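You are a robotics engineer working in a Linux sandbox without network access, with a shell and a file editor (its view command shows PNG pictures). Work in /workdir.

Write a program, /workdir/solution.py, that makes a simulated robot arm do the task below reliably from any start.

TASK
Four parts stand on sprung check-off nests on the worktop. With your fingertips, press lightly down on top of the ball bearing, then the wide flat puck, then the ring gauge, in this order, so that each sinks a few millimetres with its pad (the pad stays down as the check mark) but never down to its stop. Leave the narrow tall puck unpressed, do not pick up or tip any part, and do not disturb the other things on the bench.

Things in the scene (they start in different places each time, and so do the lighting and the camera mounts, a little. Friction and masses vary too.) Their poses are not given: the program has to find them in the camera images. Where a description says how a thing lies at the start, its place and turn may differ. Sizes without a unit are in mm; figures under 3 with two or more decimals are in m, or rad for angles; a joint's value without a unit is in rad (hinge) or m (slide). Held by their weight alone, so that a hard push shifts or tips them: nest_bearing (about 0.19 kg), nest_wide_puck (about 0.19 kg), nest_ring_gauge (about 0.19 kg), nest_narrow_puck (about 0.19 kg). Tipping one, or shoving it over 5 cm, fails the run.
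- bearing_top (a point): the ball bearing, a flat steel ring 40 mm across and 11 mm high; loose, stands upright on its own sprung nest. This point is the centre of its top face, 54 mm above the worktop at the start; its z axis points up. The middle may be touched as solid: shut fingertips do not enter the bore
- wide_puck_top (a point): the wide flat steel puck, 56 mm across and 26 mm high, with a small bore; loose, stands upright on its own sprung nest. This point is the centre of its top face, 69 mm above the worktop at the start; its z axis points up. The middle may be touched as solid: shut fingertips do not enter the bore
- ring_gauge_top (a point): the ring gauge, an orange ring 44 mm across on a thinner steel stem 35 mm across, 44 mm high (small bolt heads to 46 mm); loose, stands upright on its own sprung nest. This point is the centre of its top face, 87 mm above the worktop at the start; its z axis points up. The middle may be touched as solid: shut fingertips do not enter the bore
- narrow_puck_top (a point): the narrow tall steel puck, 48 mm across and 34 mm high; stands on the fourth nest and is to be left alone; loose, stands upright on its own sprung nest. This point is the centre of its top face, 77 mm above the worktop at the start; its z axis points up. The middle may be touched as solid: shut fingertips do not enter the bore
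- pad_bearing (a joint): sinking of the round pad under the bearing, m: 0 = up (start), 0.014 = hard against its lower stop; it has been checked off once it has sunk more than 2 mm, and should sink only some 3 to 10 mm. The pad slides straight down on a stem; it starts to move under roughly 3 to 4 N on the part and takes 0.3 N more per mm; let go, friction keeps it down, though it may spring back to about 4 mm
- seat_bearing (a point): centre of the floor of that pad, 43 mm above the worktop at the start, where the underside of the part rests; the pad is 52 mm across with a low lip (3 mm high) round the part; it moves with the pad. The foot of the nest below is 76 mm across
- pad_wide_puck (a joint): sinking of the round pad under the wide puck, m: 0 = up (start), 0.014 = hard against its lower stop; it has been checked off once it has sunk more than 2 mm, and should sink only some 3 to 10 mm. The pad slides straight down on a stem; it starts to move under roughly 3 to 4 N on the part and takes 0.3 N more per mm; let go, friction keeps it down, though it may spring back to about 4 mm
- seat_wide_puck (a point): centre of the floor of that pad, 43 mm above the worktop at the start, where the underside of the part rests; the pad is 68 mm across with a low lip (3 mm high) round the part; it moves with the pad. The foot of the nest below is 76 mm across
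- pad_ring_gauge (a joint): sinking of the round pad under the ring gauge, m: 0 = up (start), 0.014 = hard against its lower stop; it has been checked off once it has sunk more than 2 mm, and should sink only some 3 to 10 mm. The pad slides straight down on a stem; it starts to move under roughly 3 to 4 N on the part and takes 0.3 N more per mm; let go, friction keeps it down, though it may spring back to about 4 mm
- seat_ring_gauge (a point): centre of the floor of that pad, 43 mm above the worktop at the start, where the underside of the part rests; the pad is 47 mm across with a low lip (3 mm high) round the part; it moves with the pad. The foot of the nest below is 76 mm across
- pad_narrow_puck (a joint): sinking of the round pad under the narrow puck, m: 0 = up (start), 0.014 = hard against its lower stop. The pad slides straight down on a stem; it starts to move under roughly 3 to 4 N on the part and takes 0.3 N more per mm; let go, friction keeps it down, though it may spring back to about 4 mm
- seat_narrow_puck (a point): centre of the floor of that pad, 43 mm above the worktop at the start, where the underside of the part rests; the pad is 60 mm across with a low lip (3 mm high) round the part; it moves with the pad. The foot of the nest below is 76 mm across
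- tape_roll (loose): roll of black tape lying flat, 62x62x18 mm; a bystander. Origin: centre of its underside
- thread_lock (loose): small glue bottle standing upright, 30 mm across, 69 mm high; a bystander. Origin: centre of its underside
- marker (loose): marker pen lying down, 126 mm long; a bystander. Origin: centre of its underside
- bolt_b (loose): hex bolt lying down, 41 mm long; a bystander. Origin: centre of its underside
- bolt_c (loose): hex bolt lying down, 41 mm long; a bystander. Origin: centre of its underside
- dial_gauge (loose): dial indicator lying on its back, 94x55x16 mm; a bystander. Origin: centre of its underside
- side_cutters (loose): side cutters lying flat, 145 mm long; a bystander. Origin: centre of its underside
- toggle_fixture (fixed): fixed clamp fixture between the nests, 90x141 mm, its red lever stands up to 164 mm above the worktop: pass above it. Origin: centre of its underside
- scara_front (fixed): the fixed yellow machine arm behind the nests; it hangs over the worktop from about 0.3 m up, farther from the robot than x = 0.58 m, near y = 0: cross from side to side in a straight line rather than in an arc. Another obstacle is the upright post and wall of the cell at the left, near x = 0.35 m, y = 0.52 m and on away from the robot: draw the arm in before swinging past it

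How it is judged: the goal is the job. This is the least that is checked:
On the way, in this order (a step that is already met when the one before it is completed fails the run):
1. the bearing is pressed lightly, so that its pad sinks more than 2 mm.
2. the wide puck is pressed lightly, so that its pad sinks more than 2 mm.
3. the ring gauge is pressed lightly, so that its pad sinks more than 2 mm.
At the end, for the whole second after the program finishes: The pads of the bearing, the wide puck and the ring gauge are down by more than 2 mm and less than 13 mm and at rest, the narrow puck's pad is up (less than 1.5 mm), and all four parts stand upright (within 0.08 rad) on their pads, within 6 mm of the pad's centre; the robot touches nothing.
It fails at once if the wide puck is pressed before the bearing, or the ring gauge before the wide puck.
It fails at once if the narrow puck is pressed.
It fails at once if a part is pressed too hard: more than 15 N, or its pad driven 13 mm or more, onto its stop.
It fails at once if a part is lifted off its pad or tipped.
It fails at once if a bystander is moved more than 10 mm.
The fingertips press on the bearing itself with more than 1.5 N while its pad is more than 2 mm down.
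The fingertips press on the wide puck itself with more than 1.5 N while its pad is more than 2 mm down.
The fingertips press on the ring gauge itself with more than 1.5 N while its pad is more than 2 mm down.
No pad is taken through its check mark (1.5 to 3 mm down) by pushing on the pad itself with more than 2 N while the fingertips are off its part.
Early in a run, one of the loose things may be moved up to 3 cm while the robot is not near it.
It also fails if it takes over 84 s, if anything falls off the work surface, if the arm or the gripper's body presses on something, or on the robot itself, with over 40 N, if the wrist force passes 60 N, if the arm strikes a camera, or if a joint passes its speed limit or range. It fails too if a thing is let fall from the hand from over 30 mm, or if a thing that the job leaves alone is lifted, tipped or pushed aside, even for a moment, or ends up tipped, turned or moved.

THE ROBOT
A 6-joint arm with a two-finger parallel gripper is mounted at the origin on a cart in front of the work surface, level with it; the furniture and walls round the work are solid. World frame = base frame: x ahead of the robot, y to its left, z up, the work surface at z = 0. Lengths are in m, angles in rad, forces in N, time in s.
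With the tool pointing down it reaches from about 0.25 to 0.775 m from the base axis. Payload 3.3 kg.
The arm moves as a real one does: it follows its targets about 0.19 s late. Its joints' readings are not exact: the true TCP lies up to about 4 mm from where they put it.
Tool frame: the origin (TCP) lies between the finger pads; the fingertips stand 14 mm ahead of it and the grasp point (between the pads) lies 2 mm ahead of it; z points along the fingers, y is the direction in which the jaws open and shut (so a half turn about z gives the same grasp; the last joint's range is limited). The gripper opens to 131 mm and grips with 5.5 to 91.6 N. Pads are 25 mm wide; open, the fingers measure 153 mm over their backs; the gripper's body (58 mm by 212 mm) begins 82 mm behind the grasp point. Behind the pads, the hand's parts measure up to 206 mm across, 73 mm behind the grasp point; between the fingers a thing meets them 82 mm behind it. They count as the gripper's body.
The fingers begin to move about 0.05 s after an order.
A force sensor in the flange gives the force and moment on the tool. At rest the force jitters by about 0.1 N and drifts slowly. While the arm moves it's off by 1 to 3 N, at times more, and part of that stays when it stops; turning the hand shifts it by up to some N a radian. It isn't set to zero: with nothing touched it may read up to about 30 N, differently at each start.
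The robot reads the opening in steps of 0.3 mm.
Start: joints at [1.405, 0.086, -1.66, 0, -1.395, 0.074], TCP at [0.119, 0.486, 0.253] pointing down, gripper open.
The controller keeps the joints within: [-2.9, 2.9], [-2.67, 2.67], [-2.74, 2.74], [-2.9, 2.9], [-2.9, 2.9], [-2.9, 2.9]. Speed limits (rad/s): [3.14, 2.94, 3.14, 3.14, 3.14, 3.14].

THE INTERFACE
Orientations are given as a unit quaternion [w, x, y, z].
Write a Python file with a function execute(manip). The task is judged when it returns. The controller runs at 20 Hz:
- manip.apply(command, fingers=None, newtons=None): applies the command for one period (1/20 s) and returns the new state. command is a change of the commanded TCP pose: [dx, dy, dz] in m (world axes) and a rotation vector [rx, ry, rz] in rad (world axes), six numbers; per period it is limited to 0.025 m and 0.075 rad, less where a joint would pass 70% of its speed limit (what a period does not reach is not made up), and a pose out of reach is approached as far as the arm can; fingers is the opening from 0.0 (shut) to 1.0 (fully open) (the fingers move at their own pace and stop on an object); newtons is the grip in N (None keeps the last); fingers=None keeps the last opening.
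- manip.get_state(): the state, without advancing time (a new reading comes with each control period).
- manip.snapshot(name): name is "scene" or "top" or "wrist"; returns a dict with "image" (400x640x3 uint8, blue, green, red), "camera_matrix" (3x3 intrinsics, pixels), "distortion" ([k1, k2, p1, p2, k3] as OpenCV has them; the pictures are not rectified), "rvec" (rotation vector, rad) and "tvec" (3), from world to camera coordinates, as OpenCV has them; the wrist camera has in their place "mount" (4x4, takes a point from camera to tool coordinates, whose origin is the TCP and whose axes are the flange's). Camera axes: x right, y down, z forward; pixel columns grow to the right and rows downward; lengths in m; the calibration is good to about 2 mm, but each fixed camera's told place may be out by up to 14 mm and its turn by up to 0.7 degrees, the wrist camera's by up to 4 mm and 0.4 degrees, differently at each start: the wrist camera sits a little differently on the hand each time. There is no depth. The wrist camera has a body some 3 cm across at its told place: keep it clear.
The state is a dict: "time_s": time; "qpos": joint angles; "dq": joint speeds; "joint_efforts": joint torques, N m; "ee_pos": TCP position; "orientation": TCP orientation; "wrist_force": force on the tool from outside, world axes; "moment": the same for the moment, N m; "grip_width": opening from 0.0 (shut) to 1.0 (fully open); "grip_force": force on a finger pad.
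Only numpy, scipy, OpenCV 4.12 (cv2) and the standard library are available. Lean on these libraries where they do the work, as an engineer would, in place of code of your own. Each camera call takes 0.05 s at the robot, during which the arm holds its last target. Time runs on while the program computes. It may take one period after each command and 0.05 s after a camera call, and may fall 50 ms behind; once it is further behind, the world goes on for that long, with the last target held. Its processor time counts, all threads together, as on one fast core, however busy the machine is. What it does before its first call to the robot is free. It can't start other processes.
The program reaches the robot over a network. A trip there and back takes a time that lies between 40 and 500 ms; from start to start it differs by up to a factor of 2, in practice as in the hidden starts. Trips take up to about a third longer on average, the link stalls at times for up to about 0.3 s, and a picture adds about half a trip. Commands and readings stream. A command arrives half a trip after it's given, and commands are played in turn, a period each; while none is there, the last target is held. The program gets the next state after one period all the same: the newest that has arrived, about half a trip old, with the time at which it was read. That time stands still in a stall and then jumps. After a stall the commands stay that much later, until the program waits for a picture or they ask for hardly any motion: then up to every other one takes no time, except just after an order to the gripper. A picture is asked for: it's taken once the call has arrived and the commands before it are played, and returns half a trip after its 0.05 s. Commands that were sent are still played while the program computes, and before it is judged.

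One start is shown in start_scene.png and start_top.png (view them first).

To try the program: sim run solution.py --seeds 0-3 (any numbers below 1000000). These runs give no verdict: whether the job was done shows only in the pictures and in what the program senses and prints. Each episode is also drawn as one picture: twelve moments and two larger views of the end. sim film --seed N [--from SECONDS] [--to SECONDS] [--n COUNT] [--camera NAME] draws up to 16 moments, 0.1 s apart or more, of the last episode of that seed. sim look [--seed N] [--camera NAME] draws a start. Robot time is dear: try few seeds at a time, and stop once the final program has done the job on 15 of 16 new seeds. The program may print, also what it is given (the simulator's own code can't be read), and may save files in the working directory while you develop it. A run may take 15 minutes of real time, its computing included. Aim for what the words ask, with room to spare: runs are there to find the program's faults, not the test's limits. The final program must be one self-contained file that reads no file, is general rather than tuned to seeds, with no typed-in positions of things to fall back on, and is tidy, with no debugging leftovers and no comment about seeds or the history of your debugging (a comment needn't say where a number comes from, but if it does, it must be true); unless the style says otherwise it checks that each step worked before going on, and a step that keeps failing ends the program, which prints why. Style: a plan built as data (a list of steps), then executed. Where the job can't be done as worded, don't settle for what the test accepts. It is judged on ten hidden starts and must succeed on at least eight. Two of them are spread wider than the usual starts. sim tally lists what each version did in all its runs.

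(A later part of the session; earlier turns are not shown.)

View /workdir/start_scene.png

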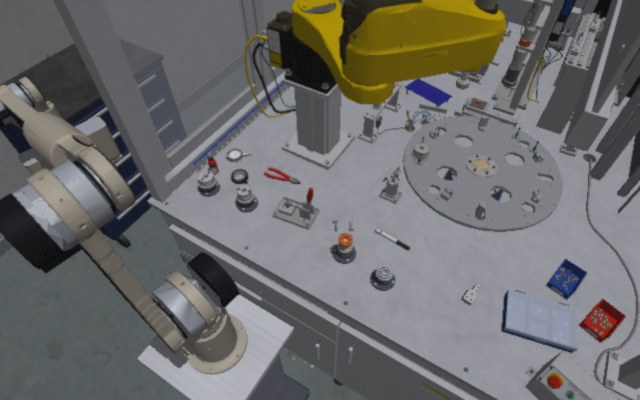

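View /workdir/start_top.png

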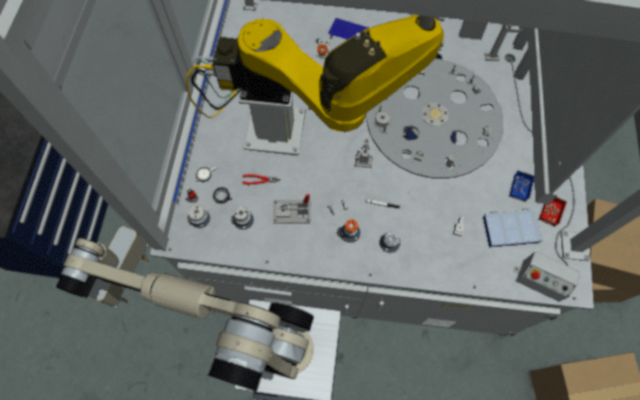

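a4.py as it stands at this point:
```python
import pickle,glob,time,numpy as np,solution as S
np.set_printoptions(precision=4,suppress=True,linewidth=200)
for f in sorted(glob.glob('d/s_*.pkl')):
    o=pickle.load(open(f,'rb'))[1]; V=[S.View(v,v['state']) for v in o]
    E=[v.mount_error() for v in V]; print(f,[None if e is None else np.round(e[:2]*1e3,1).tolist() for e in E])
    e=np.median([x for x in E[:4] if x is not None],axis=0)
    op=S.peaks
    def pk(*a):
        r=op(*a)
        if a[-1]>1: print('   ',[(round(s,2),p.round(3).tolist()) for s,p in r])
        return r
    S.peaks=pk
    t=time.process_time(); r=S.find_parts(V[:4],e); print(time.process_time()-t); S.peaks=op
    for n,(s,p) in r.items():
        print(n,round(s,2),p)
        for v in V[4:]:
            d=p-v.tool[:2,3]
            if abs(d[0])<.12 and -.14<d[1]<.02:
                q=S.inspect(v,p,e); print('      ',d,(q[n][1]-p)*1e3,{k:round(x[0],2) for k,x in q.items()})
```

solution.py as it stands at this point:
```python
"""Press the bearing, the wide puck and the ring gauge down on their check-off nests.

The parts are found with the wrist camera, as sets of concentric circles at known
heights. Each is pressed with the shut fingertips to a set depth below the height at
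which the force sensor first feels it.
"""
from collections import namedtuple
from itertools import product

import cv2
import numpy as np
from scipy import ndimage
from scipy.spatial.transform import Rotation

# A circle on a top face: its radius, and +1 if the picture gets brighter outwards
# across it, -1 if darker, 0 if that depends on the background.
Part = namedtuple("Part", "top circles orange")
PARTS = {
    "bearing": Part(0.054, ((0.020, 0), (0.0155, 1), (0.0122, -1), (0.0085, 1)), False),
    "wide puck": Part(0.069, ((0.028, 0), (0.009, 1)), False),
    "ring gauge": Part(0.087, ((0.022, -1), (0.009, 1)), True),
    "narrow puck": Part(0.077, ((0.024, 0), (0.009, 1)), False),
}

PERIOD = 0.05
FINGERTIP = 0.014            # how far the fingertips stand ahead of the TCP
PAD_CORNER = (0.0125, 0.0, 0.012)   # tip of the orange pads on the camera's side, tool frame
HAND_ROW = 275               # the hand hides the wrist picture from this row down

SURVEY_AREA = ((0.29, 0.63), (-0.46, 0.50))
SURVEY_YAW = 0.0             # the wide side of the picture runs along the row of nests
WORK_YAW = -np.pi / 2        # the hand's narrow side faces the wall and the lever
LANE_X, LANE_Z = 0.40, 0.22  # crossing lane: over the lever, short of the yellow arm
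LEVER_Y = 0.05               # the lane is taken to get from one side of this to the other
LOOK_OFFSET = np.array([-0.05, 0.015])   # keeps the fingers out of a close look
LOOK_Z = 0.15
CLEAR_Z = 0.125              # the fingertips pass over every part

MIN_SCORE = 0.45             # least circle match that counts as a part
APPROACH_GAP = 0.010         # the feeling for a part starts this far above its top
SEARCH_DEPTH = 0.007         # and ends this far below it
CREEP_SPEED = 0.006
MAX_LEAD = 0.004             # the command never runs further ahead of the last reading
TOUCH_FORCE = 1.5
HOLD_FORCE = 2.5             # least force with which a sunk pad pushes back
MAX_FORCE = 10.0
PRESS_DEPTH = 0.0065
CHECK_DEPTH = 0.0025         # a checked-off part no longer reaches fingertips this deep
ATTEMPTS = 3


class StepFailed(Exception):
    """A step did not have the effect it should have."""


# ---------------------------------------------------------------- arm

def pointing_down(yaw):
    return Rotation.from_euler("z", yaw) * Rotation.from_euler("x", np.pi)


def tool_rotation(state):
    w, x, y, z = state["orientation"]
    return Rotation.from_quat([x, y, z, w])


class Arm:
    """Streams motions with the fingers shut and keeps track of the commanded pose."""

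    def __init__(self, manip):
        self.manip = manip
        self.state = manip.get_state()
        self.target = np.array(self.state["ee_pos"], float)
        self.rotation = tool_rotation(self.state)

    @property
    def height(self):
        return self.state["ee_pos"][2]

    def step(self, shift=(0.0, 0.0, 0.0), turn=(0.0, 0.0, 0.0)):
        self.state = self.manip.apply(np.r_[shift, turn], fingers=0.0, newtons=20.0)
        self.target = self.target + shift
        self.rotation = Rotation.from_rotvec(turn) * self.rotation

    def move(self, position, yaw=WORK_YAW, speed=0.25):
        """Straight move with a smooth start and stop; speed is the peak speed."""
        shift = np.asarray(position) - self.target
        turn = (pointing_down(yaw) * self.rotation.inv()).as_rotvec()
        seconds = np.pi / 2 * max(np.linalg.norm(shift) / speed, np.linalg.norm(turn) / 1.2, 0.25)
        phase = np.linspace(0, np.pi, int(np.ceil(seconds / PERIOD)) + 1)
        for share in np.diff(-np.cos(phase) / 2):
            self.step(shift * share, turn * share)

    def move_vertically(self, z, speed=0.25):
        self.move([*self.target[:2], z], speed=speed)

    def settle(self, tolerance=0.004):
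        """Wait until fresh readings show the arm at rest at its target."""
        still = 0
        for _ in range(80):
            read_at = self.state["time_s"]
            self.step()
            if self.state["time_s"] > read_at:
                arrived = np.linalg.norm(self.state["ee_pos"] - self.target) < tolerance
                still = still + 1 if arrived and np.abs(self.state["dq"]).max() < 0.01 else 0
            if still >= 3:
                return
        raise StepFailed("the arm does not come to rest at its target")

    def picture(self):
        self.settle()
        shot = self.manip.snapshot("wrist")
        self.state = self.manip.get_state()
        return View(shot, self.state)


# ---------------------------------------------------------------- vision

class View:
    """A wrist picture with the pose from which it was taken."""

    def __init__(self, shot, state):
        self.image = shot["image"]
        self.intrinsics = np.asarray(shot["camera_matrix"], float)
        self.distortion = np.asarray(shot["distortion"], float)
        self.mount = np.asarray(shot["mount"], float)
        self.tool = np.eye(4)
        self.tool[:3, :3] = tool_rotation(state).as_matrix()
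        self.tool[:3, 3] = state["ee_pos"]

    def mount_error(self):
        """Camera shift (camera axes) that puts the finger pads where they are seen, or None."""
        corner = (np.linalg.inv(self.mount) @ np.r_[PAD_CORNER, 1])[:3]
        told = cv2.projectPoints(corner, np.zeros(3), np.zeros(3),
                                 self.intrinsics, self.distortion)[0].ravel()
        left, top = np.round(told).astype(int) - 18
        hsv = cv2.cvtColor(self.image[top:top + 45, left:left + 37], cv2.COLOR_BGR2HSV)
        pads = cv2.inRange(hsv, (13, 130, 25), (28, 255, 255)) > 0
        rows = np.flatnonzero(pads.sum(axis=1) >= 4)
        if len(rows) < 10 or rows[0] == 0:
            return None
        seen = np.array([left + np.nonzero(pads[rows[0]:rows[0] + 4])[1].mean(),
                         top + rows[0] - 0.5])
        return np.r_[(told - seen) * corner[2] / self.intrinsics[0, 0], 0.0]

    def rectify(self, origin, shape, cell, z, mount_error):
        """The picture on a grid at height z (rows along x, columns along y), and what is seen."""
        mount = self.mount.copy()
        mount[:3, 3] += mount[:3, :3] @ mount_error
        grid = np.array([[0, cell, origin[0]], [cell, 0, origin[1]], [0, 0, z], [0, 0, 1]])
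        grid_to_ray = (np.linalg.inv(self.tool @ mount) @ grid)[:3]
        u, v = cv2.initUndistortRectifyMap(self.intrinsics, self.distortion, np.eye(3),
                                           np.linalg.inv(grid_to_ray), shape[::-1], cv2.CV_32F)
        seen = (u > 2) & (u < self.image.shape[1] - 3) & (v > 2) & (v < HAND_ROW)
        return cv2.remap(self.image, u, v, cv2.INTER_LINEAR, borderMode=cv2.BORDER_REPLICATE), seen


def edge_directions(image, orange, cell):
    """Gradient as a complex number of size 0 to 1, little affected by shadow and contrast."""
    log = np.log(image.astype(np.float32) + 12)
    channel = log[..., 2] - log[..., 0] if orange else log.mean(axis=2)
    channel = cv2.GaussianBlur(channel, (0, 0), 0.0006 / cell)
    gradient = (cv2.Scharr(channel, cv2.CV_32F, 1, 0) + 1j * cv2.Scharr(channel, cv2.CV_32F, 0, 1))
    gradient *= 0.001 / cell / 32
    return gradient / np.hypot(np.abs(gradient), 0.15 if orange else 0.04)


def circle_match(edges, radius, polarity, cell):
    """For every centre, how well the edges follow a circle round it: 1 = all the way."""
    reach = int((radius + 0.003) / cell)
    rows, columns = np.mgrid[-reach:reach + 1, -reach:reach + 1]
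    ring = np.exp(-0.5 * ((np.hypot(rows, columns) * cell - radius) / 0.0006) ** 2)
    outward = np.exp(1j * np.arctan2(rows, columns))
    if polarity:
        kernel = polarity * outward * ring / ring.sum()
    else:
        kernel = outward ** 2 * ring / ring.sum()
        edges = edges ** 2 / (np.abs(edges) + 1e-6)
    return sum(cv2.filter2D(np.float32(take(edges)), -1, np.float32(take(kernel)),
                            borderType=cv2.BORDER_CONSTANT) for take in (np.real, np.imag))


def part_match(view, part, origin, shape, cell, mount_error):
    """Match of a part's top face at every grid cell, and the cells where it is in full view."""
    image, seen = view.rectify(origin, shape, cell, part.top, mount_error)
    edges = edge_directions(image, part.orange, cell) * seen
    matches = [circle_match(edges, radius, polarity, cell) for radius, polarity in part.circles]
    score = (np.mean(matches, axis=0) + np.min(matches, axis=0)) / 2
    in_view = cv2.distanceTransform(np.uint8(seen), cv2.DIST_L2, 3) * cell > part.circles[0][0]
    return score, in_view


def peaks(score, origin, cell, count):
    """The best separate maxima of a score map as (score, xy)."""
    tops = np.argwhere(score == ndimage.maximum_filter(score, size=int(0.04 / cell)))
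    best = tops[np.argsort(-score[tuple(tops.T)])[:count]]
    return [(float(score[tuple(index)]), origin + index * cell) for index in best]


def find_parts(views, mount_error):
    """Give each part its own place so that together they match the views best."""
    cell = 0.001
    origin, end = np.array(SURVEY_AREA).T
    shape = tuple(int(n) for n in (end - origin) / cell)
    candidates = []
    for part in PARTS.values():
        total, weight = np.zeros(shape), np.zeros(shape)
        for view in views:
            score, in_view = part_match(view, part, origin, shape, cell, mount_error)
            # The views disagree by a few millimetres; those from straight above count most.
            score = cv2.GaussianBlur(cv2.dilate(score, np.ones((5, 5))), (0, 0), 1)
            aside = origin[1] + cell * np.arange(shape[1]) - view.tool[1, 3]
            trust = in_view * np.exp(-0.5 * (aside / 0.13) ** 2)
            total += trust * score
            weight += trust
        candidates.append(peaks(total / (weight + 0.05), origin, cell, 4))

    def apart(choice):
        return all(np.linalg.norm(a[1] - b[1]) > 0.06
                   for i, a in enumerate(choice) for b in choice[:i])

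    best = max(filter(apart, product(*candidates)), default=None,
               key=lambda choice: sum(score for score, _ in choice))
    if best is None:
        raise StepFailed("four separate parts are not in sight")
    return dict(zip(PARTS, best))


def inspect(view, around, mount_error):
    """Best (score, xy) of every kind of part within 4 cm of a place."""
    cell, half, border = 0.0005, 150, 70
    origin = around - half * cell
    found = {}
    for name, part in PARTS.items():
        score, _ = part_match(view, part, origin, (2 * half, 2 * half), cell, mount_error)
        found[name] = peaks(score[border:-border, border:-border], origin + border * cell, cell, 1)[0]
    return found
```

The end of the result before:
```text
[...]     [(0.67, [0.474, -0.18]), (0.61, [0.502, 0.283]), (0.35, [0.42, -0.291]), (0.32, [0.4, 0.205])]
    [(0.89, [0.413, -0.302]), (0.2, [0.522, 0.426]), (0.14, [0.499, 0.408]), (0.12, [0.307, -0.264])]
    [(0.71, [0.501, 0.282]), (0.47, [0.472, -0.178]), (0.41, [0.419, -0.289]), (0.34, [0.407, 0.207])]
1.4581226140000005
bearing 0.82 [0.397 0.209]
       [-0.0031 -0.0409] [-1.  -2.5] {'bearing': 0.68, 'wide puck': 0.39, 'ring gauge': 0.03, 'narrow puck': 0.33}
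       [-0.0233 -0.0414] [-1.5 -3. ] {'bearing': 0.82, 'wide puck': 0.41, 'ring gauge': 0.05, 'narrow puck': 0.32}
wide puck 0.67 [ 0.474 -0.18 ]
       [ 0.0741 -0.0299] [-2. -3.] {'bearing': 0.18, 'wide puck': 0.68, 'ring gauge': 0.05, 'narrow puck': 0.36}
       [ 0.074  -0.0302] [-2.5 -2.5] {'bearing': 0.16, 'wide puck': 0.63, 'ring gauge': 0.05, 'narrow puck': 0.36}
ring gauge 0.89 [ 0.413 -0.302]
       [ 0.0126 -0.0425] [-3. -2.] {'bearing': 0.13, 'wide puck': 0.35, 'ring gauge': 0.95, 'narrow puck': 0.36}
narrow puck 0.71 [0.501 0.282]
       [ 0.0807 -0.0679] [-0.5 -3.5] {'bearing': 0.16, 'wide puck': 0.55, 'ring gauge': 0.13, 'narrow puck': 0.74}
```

```bash
cd /workdir; python3 - <<'E'
s=open('solution.py').read()
a=s.index('# A circle on a top face'); b=s.index('PERIOD =')
s=s[:a]+'''# circles: the edges of the top face, rim first, each as its radius and +1 if the picture
# gets brighter outwards across it, -1 if darker, 0 if that depends on the background.
# blank: a radius with no edge. Without it the narrow puck's pad looks like the wide puck's rim.
Part = namedtuple("Part", "top circles blank orange", defaults=(None, False))
PARTS = {
    "bearing": Part(0.054, ((0.020, 0), (0.0155, 1), (0.0122, -1), (0.0085, 1))),
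    "wide puck": Part(0.069, ((0.028, 0), (0.009, 1)), blank=0.0247),
    "ring gauge": Part(0.087, ((0.022, -1), (0.009, 1)), orange=True),
    "narrow puck": Part(0.077, ((0.024, 0), (0.009, 1))),
}

'''+s[b:]
s=s.replace("PAD_CORNER = (0.0125, 0.0, 0.012) ","PAD_CORNER = (0.011, 0.0, 0.012)  ")
s=s.replace('''axis=0)) / 2
''','''axis=0)) / 2
    if part.blank:
        score -= np.maximum(circle_match(edges, part.blank, 0, cell) - 0.3, 0)
''')
s+='''

# ---------------------------------------------------------------- steps

class Job:
    """The steps of the plan. Each checks its own effect and raises StepFailed otherwise."""

    def __init__(self, manip):
        self.arm = Arm(manip)
        self.mount_error = np.zeros(3)
        self.places = {}         # part -> xy
        self.touch_heights = {}  # part -> TCP height at first touch
        self.free_force = 0.0    # vertical force reading with nothing touched

    def draw_in(self):
        """Come in past the post of the cell while the fingers shut."""
        self.arm.move([0.20, 0.32, 0.25], yaw=0.8)
        self.arm.move([LANE_X, 0.28, LANE_Z], yaw=SURVEY_YAW)
        self.arm.settle()
        if self.arm.state["grip_width"] > 0.03:
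            raise StepFailed("the fingers are not shut")

    def survey(self):
        """Photograph the row of nests from the lane and tell the four parts apart."""
        self.rise(LANE_Z)
        stops = [0.36, 0.22, -0.13, -0.28]
        if self.arm.target[1] < LEVER_Y:
            stops.reverse()
        self.arm.move([LANE_X, np.clip(self.arm.target[1], -0.28, 0.28), LANE_Z], yaw=SURVEY_YAW)
        views = []
        for y in stops:
            self.arm.move([LANE_X, y, LANE_Z], yaw=SURVEY_YAW, speed=0.35)
            views.append(self.arm.picture())
        errors = [error for error in map(View.mount_error, views) if error is not None]
        if errors and np.linalg.norm(np.median(errors, axis=0)) < 0.007:
            self.mount_error = np.median(errors, axis=0)
        for name, (score, place) in find_parts(views, self.mount_error).items():
            print(f"survey: {name} at {place.round(3)}, match {score:.2f}")
            if score < MIN_SCORE:
                raise StepFailed(f"the {name} is not recognised")
            self.places[name] = place

    def locate(self, name):
        """Look at a part from close by, as it may have been moved, and confirm what it is."""
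        for _ in range(ATTEMPTS):
            expected = self.places[name]
            self.travel([*(expected + LOOK_OFFSET), LOOK_Z])
            found = inspect(self.arm.picture(), expected, self.mount_error)
            score, place = found[name]
            rival = max((other for kind, (other, xy) in found.items()
                         if kind != name and np.linalg.norm(xy - place) < 0.02), default=0.0)
            print(f"close look: {name} at {place.round(4)}, match {score:.2f}, next best {rival:.2f}")
            if score < max(MIN_SCORE, rival):
                break
            self.places[name] = place
            if np.linalg.norm(place - expected) < 0.01:
                return
        self.survey()
        raise StepFailed(f"the {name} is not where it was seen")

    def press(self, name):
        """Feel for the top of a part, sink it with its pad, and check that it stays down."""
        arm = self.arm
        nominal = PARTS[name].top + FINGERTIP
        arm.move([*self.places[name], CLEAR_Z])
        arm.move_vertically(nominal + APPROACH_GAP, speed=0.1)
        self.free_force = 0.0
        self.free_force = self.resting_force()
        try:
            if name not in self.touch_heights:
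                self.touch_heights[name] = self.feel_down(nominal - SEARCH_DEPTH)
            touch = self.touch_heights[name]
            held = self.creep_to(touch - PRESS_DEPTH)
            depth = touch - arm.height
            released = self.creep_to(touch - CHECK_DEPTH)
        finally:
            arm.move_vertically(nominal + APPROACH_GAP, speed=0.04)
            self.rise(CLEAR_Z)
        print(f"press: {name} felt {1000 * (touch - nominal):+.1f} mm from its nominal height, "
              f"sunk {1000 * depth:.1f} mm with {held:.1f} N, {released:.1f} N left on easing off")
        if held < HOLD_FORCE:
            del self.touch_heights[name]
            raise StepFailed(f"the {name} does not push back")
        if released > TOUCH_FORCE:
            raise StepFailed(f"the pad of the {name} does not stay down")

    def withdraw(self):
        self.rise(LOOK_Z)
        self.arm.settle()

    def rise(self, z):
        if self.arm.target[2] < z - 0.001:
            self.arm.move_vertically(z)

    def travel(self, goal):
        """Go to a pose above the parts, by way of the lane if it lies across the lever."""
        arm = self.arm
        if (arm.target[1] > LEVER_Y) != (goal[1] > LEVER_Y):
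            arm.move([LANE_X, np.clip(arm.target[1], -0.28, 0.28), LANE_Z])
            arm.move([LANE_X, np.clip(goal[1], -0.28, 0.28), LANE_Z], speed=0.35)
        arm.move(goal)

    def force(self):
        return self.arm.state["wrist_force"][2] - self.free_force

    def resting_force(self):
        self.arm.settle()
        readings = []
        for _ in range(5):
            self.arm.step()
            readings.append(self.force())
        return float(np.mean(readings))

    def creep(self, z):
        """One slow period towards height z."""
        if self.force() > MAX_FORCE:
            raise StepFailed(f"the fingertips meet {self.force():.1f} N")
        limit = CREEP_SPEED * PERIOD
        self.arm.step((0.0, 0.0, np.clip(z - self.arm.target[2], -limit, limit)))

    def feel_down(self, floor):
        """Creep down until the force rises and stays; return the TCP height at which it rose."""
        arm = self.arm
        sag = arm.height - arm.target[2]
        loaded = {}              # reading time -> height, since the force rose
        for _ in range(160):
            self.creep(max(floor, arm.height - sag - MAX_LEAD))
            if self.force() > TOUCH_FORCE:
                loaded[arm.state["time_s"]] = arm.height
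                if len(loaded) >= 3:
                    return max(loaded.values())
            else:
                loaded.clear()
                if arm.target[2] < floor + 1e-6 and arm.height - sag < floor + 0.0005:
                    break
        raise StepFailed("the fingertips meet no part")

    def creep_to(self, z):
        """Bring the measured TCP height to z and return the force there."""
        arm = self.arm
        for _ in range(2):
            goal = z if _ == 0 else arm.target[2] + np.clip(z - arm.height, -0.002, 0.002)
            while abs(goal - arm.target[2]) > 1e-6:
                self.creep(goal)
            force = self.resting_force()
            if abs(arm.height - z) < 0.0007:
                break
        return force


PLAN = [
    (Job.draw_in,),
    (Job.survey,),
    (Job.locate, "bearing"),
    (Job.press, "bearing"),
    (Job.locate, "wide puck"),
    (Job.press, "wide puck"),
    (Job.locate, "ring gauge"),
    (Job.press, "ring gauge"),
    (Job.withdraw,),
]


def execute(manip):
    job = Job(manip)
    for action, *arguments in PLAN:
        label = " ".join([action.__name__, *arguments])
        for attempt in range(1, ATTEMPTS + 1):
            try:
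                action(job, *arguments)
                break
            except StepFailed as reason:
                print(f"{label}, attempt {attempt}: {reason}")
        else:
            print(f"stopped: {label} keeps failing")
            return
    print("done: the three pads are checked off")
'''
open('solution.py','w').write(s)
E
python3 a4.py | grep -v '^    \[(' | cut -c1-150
cat > mkdev.sh <<'E'
cat solution.py > dev.py
cat >> dev.py <<'X'

_execute=execute
def execute(manip):
    import pickle
    log=[]; shots=[]
    class M:
        def get_state(s): return manip.get_state()
        def apply(s,c,**k):
            r=manip.apply(c,**k); log.append((np.array(c),r)); return r
        def snapshot(s,n):
            r=manip.snapshot(n); r2=dict(r); r2['state']=manip.get_state(); shots.append(r2); return r
    try: _execute(M())
    finally:
        tag='%d'%(abs(log[0][1]['wrist_force'][0])*1e5); print('tag',tag)
        pickle.dump((None,shots,log),open('d/r_%s.pkl'%tag,'wb'))
X
E
sh mkdev.sh; sim run dev.py --seeds 1-2
```

```text
d/s_45427.pkl [[4.0, -0.0], [4.1, -0.0], [4.0, -0.0], [4.0, -0.0], [4.0, -0.0], [4.0, -0.0], [4.0, -0.0], [4.0, -0.0], [4.0, -0.0], [4.0, -0.0]]
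1.6855412410000001
bearing 0.86 [0.515 0.359]
       [0.0948 0.009 ] [1.  0.5] {'bearing': 0.91, 'wide puck': 0.35, 'ring gauge': 0.05, 'narrow puck': 0.31}
wide puck 0.72 [ 0.435 -0.162]
       [ 0.0349 -0.0119] [0.5 0. ] {'bearing': 0.16, 'wide puck': 0.75, 'ring gauge': 0.1, 'narrow puck': 0.49}
       [ 0.0351 -0.0122] [-0.   0.5] {'bearing': 0.17, 'wide puck': 0.82, 'ring gauge': 0.07, 'narrow puck': 0.49}
ring gauge 0.88 [0.396 0.202]
       [-0.0042 -0.0479] [ 0.  -0.5] {'bearing': 0.15, 'wide puck': 0.23, 'ring gauge': 0.94, 'narrow puck': 0.3}
       [-0.0242 -0.0484] [ 0.5 -1. ] {'bearing': 0.14, 'wide puck': 0.24, 'ring gauge': 0.94, 'narrow puck': 0.35}
narrow puck 0.72 [ 0.391 -0.279]
       [-0.0094 -0.0194] [-0. -0.] {'bearing': 0.14, 'wide puck': 0.4, 'ring gauge': 0.07, 'narrow puck': 0.76}
       [-0.0091 -0.1289] [ 0.5 -1. ] {'bearing': 0.11, 'wide puck': 0.39, 'ring gauge': 0.07, 'narrow puck': 0.77}
       [-0.0089 -0.1292] [-0.  -0.5] {'bearing': 0.12, 'wide puck': 0.41, 'ring gauge': 0.07, 'narrow puck': 0.74}
d/s_57537.pkl [[0.6, -0.7], [0.5, -0.7], [0.6, -0.7], [0.6, -0.7], [0.6, -0.7], [0.6, -0.7], [0.6, -0.7], [0.4, -0.7], [0.4, -0.7], [0.6, -0.7]]
1.6405286510000003
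bearing 0.85 [0.422 0.216]
       [ 0.0219 -0.0339] [-0.5  1. ] {'bearing': 0.88, 'wide puck': 0.24, 'ring gauge': 0.06, 'narrow puck': 0.49}
       [ 0.0017 -0.0343] [0.  0.5] {'bearing': 0.67, 'wide puck': 0.26, 'ring gauge': 0.1, 'narrow puck': 0.4}
       [ 0.0017 -0.1339] [0. 1.] {'bearing': 0.9, 'wide puck': 0.29, 'ring gauge': 0.09, 'narrow puck': 0.32}
wide puck 0.76 [ 0.502 -0.124]
ring gauge 0.9 [ 0.505 -0.318]
       [ 0.1046 -0.0585] [0.5 1.5] {'bearing': 0.19, 'wide puck': 0.4, 'ring gauge': 0.88, 'narrow puck': 0.4}
narrow puck 0.76 [0.423 0.322]
       [ 0.0027 -0.0279] [0.5 1.5] {'bearing': 0.22, 'wide puck': 0.35, 'ring gauge': 0.05, 'narrow puck': 0.76}
d/s_84536.pkl [[1.3, 0.7], [1.2, 1.4], [1.3, 0.7], [1.3, 0.7], [1.3, 0.7], [1.2, 1.4], [1.2, 1.4], [1.2, 1.4], [1.2, 1.4], [1.1, 1.4]]
1.6032485590000007
bearing 0.81 [0.396 0.209]
       [-0.0041 -0.0409] [ 0. -1.] {'bearing': 0.69, 'wide puck': 0.27, 'ring gauge': 0.03, 'narrow puck': 0.34}
       [-0.0243 -0.0414] [-0.5 -1.5] {'bearing': 0.82, 'wide puck': 0.28, 'ring gauge': 0.05, 'narrow puck': 0.33}
wide puck 0.67 [ 0.472 -0.18 ]
       [ 0.0721 -0.0299] [-0.  -1.5] {'bearing': 0.18, 'wide puck': 0.68, 'ring gauge': 0.05, 'narrow puck': 0.36}
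       [ 0.072  -0.0302] [-0.5 -1. ] {'bearing': 0.16, 'wide puck': 0.64, 'ring gauge': 0.05, 'narrow puck': 0.35}
ring gauge 0.88 [ 0.411 -0.302]
       [ 0.0106 -0.0425] [-0.5 -0.5] {'bearing': 0.13, 'wide puck': 0.34, 'ring gauge': 0.95, 'narrow puck': 0.35}
narrow puck 0.72 [0.5   0.282]
       [ 0.0797 -0.0679] [ 0.5 -2. ] {'bearing': 0.16, 'wide puck': 0.47, 'ring gauge': 0.11, 'narrow puck': 0.75}
seed 1: ran (52.15 s, 2.36 s of it while the program computed)
  peaks (forces smoothed over 0.04 s; joint_speed as a share of its limit): {'wrist_N': 5.27, 'joint_speed': 0.37}
  printed:
    survey: bearing at [0.515 0.359], match 0.86
    survey: wide puck at [ 0.435 -0.162], match 0.75
    survey: ring gauge at [0.397 0.201], match 0.83
    survey: narrow puck at [ 0.391 -0.28 ], match 0.65
    close look: bearing at [0.516 0.359], match 0.93, next best 0.32
    press: bearing felt +2.1 mm from its nominal height, sunk 6.0 mm with 5.1 N, -0.1 N left on easing off
    close look: wide puck at [ 0.435  -0.1615], match 0.79, next best 0.57
    press: wide puck felt +1.5 mm from its nominal height, sunk 6.0 mm with 4.8 N, -0.2 N left on easing off
    close look: ring gauge at [0.396  0.2015], match 0.91, next best 0.38
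    press: ring gauge felt +0.9 mm from its nominal height, sunk 6.0 mm with 5.4 N, -0.4 N left on easing off
    done: the three pads are checked off
    tag 68786
seed 2: ran (49.71 s, 1.88 s of it while the program computed)
  peaks (forces smoothed over 0.04 s; joint_speed as a share of its limit): {'wrist_N': 5.25, 'joint_speed': 0.37}
  printed:
    survey: bearing at [0.422 0.216], match 0.84
    survey: wide puck at [ 0.502 -0.123], match 0.75
    survey: ring gauge at [ 0.505 -0.318], match 0.91
    survey: narrow puck at [0.423 0.322], match 0.77
    close look: bearing at [0.422 0.217], match 0.85, next best 0.34
    press: bearing felt +1.6 mm from its nominal height, sunk 6.0 mm with 5.6 N, 0.1 N left on easing off
    close look: wide puck at [ 0.503  -0.1225], match 0.84, next best 0.52
    press: wide puck felt +1.6 mm from its nominal height, sunk 6.0 mm with 5.0 N, -0.5 N left on easing off
    close look: ring gauge at [ 0.5055 -0.3165], match 0.92, next best 0.36
    press: ring gauge felt +1.5 mm from its nominal height, sunk 5.9 mm with 4.9 N, -0.5 N left on easing off
    done: the three pads are checked off
    tag 20061
seed 1 drawn, picture: /workdir/pics/film_6_1.png
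seed 2 drawn, picture: /workdir/pics/film_6_2.png
2 run
```

```bash
cd /workdir; cat > a5.py <<'E'
import pickle,sys,numpy as np,cv2
ims=[]
for tag in sys.argv[1:]:
    _,sh,log=pickle.load(open(f'd/r_{tag}.pkl','rb'))
    t=np.array([s['time_s'] for c,s in log]); P=np.array([s['ee_pos'] for c,s in log]); F=np.array([s['wrist_force'] for c,s in log])
    zc=log[0][1]['ee_pos'][2]+np.cumsum([c[2] for c,s in log])
    low=np.flatnonzero(P[:,2]<0.118); segs=np.split(low,np.flatnonzero(np.diff(low)>1)+1); row=[]
    for g in (segs+segs)[:3]:
        im=np.full((400,520,3),255,'u1'); z0=P[g,2].min(); k=g[np.argmax(P[g,2]<z0+.02)]+14; f0=F[k]
        for y in range(0,400,20): cv2.line(im,(0,y),(520,y),(225,225,225) if y!=300 else (0,0,0))
        for x in range(0,520,50): cv2.line(im,(x,0),(x,400),(225,225,225))
        def pl(v,c): cv2.polylines(im,[np.c_[(t[g]-t[g[0]])*50,300-v*20].astype('i4')],False,c)
        pl((P[g,2]-z0)*1e3-2,(255,0,0)); pl((zc[g]-z0)*1e3-2,(255,200,0)); pl(F[g,2]-f0[2],(0,0,255)); pl(F[g,0]-f0[0],(0,160,0)); pl(F[g,1]-f0[1],(160,0,160))
        b=g[P[g,2]<z0+.007]; print(tag,'xy wander mm',np.ptp(P[b,:2],axis=0)*1e3)
        row.append(im)
    ims.append(np.hstack(row))
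cv2.imwrite('d/o.png',np.vstack(ims))
E
python3 a5.py 68786 20061
```

View /workdir/d/o.png

View /workdir/pics/film_6_1.png

```text
68786 xy wander mm [1.7633442  1.37173994]
68786 xy wander mm [1.7942511  0.51168292]
68786 xy wander mm [1.68664864 1.04128131]
20061 xy wander mm [1.65533831 1.03098897]
20061 xy wander mm [1.74547946 0.42571603]
20061 xy wander mm [1.72608984 0.94349014]
```

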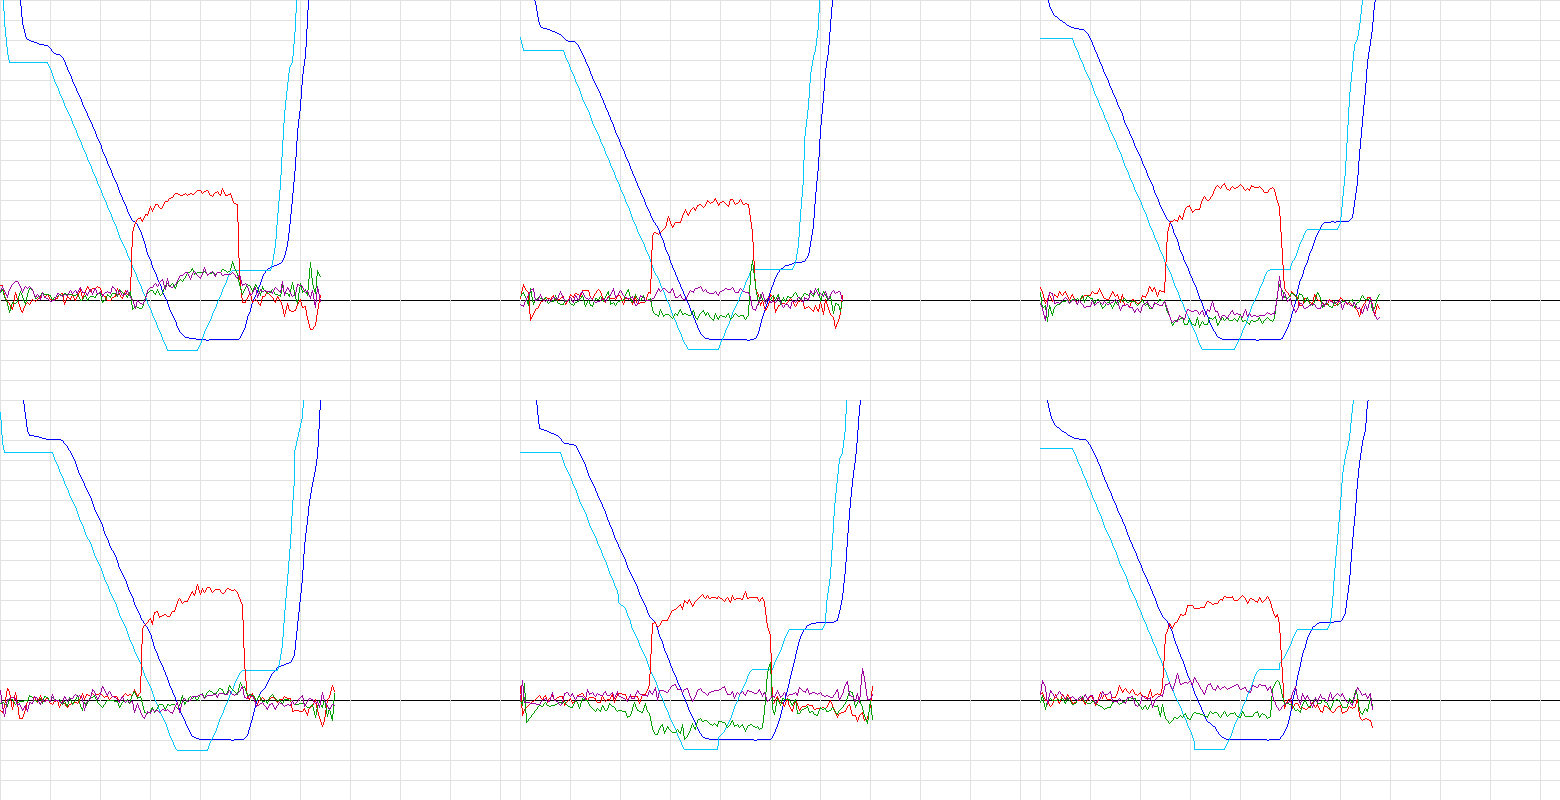

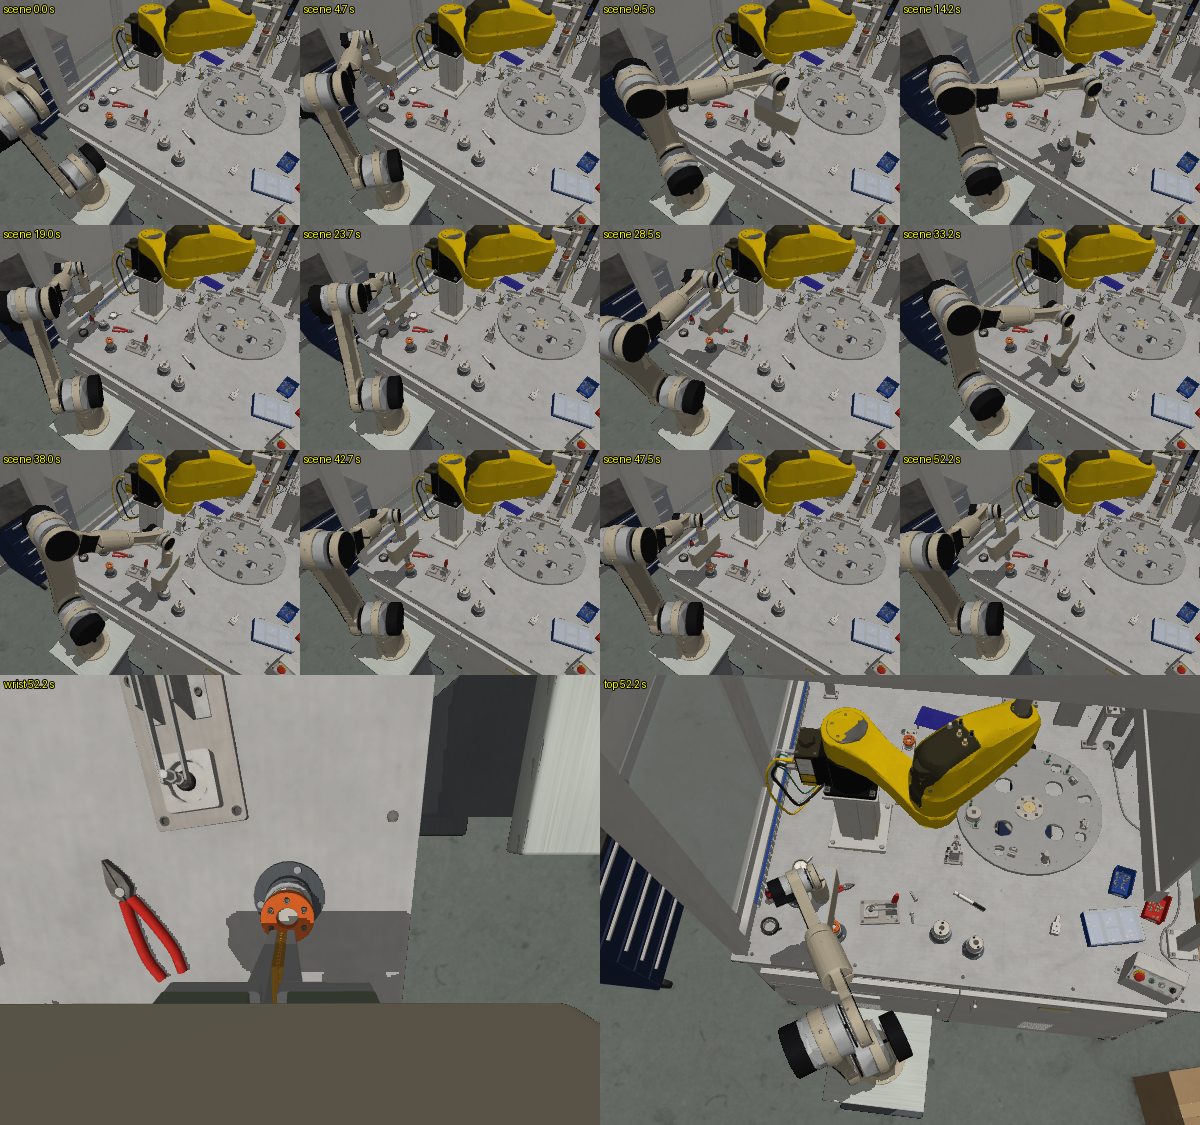

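```bash
cd /workdir; python3 - <<'E'
s=open('solution.py').read()
def R(a,b):
    global s
    assert s.count(a)==1,a
    s=s.replace(a,b)
R("from itertools import product","from itertools import cycle, product")
R('''LEVER_Y = 0.05               # the lane is taken to get from one side of this to the other
LOOK_OFFSET = np.array([-0.05, 0.015])   # keeps the fingers out of a close look
''','''LANE_END = 0.28              # up to this |y| the hand turns freely in the lane
SURVEY_STOPS = (0.33, 0.20, -0.13, -0.28)   # y of the survey pictures
SURVEY_SHIFTS = (0.0, 0.04, -0.04)          # a repeated survey looks from another x
LOOK_OFFSETS = ((-0.05, 0.015), (-0.02, 0.03), (-0.07, 0.0))   # keep the fingers out of a close look
''')
R("TOUCH_FORCE = 1.5","TOUCH_FORCE = 1.8")
R("PRESS_DEPTH = 0.0065\n","PRESS_DEPTH = 0.007          # below the first touch\nMAX_DEPTH = 0.010            # below the nominal top, whatever the force sensor says\n")
R("def settle(self, tolerance=0.004):","def settle(self):")
R('''                arrived = np.linalg.norm(self.state["ee_pos"] - self.target) < tolerance
''','''                arrived = np.all(np.abs(self.state["ee_pos"] - self.target) < (0.004, 0.004, 0.0025))
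''')
R("self.arm.move([LANE_X, 0.28, LANE_Z], yaw=SURVEY_YAW)","self.arm.move(lane_point(LANE_END), yaw=SURVEY_YAW)")
R('''        self.rise(LANE_Z)
        stops = [0.36, 0.22, -0.13, -0.28]
        if self.arm.target[1] < LEVER_Y:
            stops.reverse()
        self.arm.move([LANE_X, np.clip(self.arm.target[1], -0.28, 0.28), LANE_Z], yaw=SURVEY_YAW)
        views = []
        for y in stops:
            self.arm.move([LANE_X, y, LANE_Z], yaw=SURVEY_YAW, speed=0.35)
''','''        x = LANE_X + next(self.survey_shifts)
        self.arm.move(lane_point(self.arm.target[1]), yaw=SURVEY_YAW)
        views = []
        for y in sorted(SURVEY_STOPS, reverse=bool(self.arm.target[1] > 0)):
            self.arm.move([x, y, LANE_Z], yaw=SURVEY_YAW, speed=0.35)
''')
R('''        self.places = {}  ''','''        self.survey_shifts = cycle(SURVEY_SHIFTS)
        self.places = {}  ''')
R('''        for _ in range(ATTEMPTS):
            expected = self.places[name]
            self.travel([*(expected + LOOK_OFFSET), LOOK_Z])''','''        for offset in LOOK_OFFSETS:
            expected = self.places[name]
            self.travel([*(expected + offset), LOOK_Z])''')
R('''            if score < max(MIN_SCORE, rival):
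                break
            self.places[name] = place
            if np.linalg.norm(place - expected) < 0.01:
                return
''','''            if score > max(MIN_SCORE, rival):
                self.places[name] = place
                if np.linalg.norm(place - expected) < 0.01:
                    return
''')
R("held = self.creep_to(touch - PRESS_DEPTH)","held = self.creep_to(max(touch - PRESS_DEPTH, nominal - MAX_DEPTH))")
R('''        if held < HOLD_FORCE:''','''        if max(held, held - released) < HOLD_FORCE:''')
R('''        if (arm.target[1] > LEVER_Y) != (goal[1] > LEVER_Y):
            arm.move([LANE_X, np.clip(arm.target[1], -0.28, 0.28), LANE_Z])
            arm.move([LANE_X, np.clip(goal[1], -0.28, 0.28), LANE_Z], speed=0.35)
''','''        if arm.target[1] * goal[1] < 0:
            arm.move(lane_point(arm.target[1]))
            arm.move(lane_point(goal[1]), speed=0.35)
''')
R("by way of the lane if it lies across the lever.","by way of the lane if it lies on the other side.")
R('''class Job:''','''def lane_point(y):
    return [LANE_X, np.clip(y, -LANE_END, LANE_END), LANE_Z]


class Job:''')
a=s.index('        """Bring the measured TCP'); b=s.index('PLAN = [')
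s=s[:a]+'''        """Creep to height z and return the force there."""
        while abs(z - self.arm.target[2]) > 1e-6:
            self.creep(z)
        return self.resting_force()


'''+s[b:]
R('''        if self.force() > MAX_FORCE:''','''        if self.force() > MAX_FORCE:''')
R('''        self.free_force = 0.0
        self.free_force = self.resting_force()
''','''        self.free_force += self.resting_force()
''')
open('solution.py','w').write(s)
E
sh mkdev.sh; sim run dev.py --seeds 10-13
```

```text
seed 10: ran (53.04 s, 2.06 s of it while the program computed)
  peaks (forces smoothed over 0.04 s; joint_speed as a share of its limit): {'wrist_N': 5.7, 'joint_speed': 0.37}
  printed:
    survey: bearing at [0.472 0.177], match 0.83
    survey: wide puck at [ 0.479 -0.19 ], match 0.61
    survey: ring gauge at [0.529 0.365], match 0.91
    survey: narrow puck at [ 0.488 -0.313], match 0.78
    close look: bearing at [0.472  0.1775], match 0.92, next best 0.32
    press: bearing felt +1.7 mm from its nominal height, sunk 6.4 mm with 5.1 N, -0.6 N left on easing off
    close look: wide puck at [ 0.48  -0.191], match 0.73, next best 0.55
    press: wide puck felt +1.6 mm from its nominal height, sunk 6.5 mm with 5.6 N, -0.1 N left on easing off
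    close look: ring gauge at [0.531  0.3655], match 0.88, next best 0.42
    press: ring gauge felt +1.7 mm from its nominal height, sunk 6.4 mm with 5.4 N, -0.1 N left on easing off
    done: the three pads are checked off
    tag 174561
seed 11: ran (48.82 s, 2.16 s of it while the program computed)
  peaks (forces smoothed over 0.04 s; joint_speed as a share of its limit): {'wrist_N': 5.7, 'joint_speed': 0.4}
  printed:
    survey: bearing at [ 0.441 -0.221], match 0.83
    survey: wide puck at [0.467 0.294], match 0.73
    survey: ring gauge at [0.389 0.184], match 0.85
    survey: narrow puck at [ 0.415 -0.388], match 0.68
    close look: bearing at [ 0.441  -0.2195], match 0.80, next best 0.36
    press: bearing felt +1.7 mm from its nominal height, sunk 6.5 mm with 5.3 N, -0.3 N left on easing off
    close look: wide puck at [0.466  0.2965], match 0.74, next best 0.50
    press: wide puck felt +1.9 mm from its nominal height, sunk 6.5 mm with 5.3 N, -0.4 N left on easing off
    close look: ring gauge at [0.3885 0.1865], match 0.91, next best 0.38
    press: ring gauge felt +1.0 mm from its nominal height, sunk 6.5 mm with 5.0 N, -0.6 N left on easing off
    done: the three pads are checked off
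    tag 389959
seed 12: stopped at 15.51 s: the arm or the gripper's body pressed on something with over 40 N (arm wrist1 on scara_front_c13) (15.51 s, 1.56 s of it while the program computed)
  peaks (forces smoothed over 0.04 s; joint_speed as a share of its limit): {'wrist_N': 4.58, 'joint_speed': 0.44}
  printed:
    survey: bearing at [ 0.543 -0.175], match 0.70
    survey: wide puck at [0.413 0.384], match 0.73
    survey: ring gauge at [ 0.48  -0.295], match 0.90
    survey: narrow puck at [0.495 0.208], match 0.70
    close look: bearing at [ 0.542  -0.1755], match 0.79, next best 0.37
    tag 221522
seed 13: ran (61.62 s, 1.93 s of it while the program computed)
  peaks (forces smoothed over 0.04 s; joint_speed as a share of its limit): {'wrist_N': 5.64, 'joint_speed': 0.37}
  printed:
    survey: bearing at [0.549 0.377], match 0.78
    survey: wide puck at [0.408 0.2  ], match 0.66
    survey: ring gauge at [ 0.435 -0.153], match 0.84
    survey: narrow puck at [ 0.384 -0.333], match 0.68
    close look: bearing at [0.548  0.3765], match 0.79, next best 0.34
    press bearing, attempt 1: the arm does not come to rest at its target
    press: bearing felt +2.3 mm from its nominal height, sunk 6.0 mm with 4.7 N, -0.5 N left on easing off
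    close look: wide puck at [0.407 0.2  ], match 0.67, next best 0.36
    press: wide puck felt +1.4 mm from its nominal height, sunk 6.5 mm with 5.5 N, -0.4 N left on easing off
    close look: ring gauge at [ 0.4335 -0.154 ], match 0.75, next best 0.33
    press: ring gauge felt +1.1 mm from its nominal height, sunk 6.5 mm with 5.0 N, -0.3 N left on easing off
    done: the three pads are checked off
    tag 139459
seed 10 drawn, picture: /workdir/pics/film_10_10.png
seed 11 drawn, picture: /workdir/pics/film_10_11.png
seed 12 drawn, picture: /workdir/pics/film_10_12.png
seed 13 drawn, picture: /workdir/pics/film_10_13.png
4 run
```

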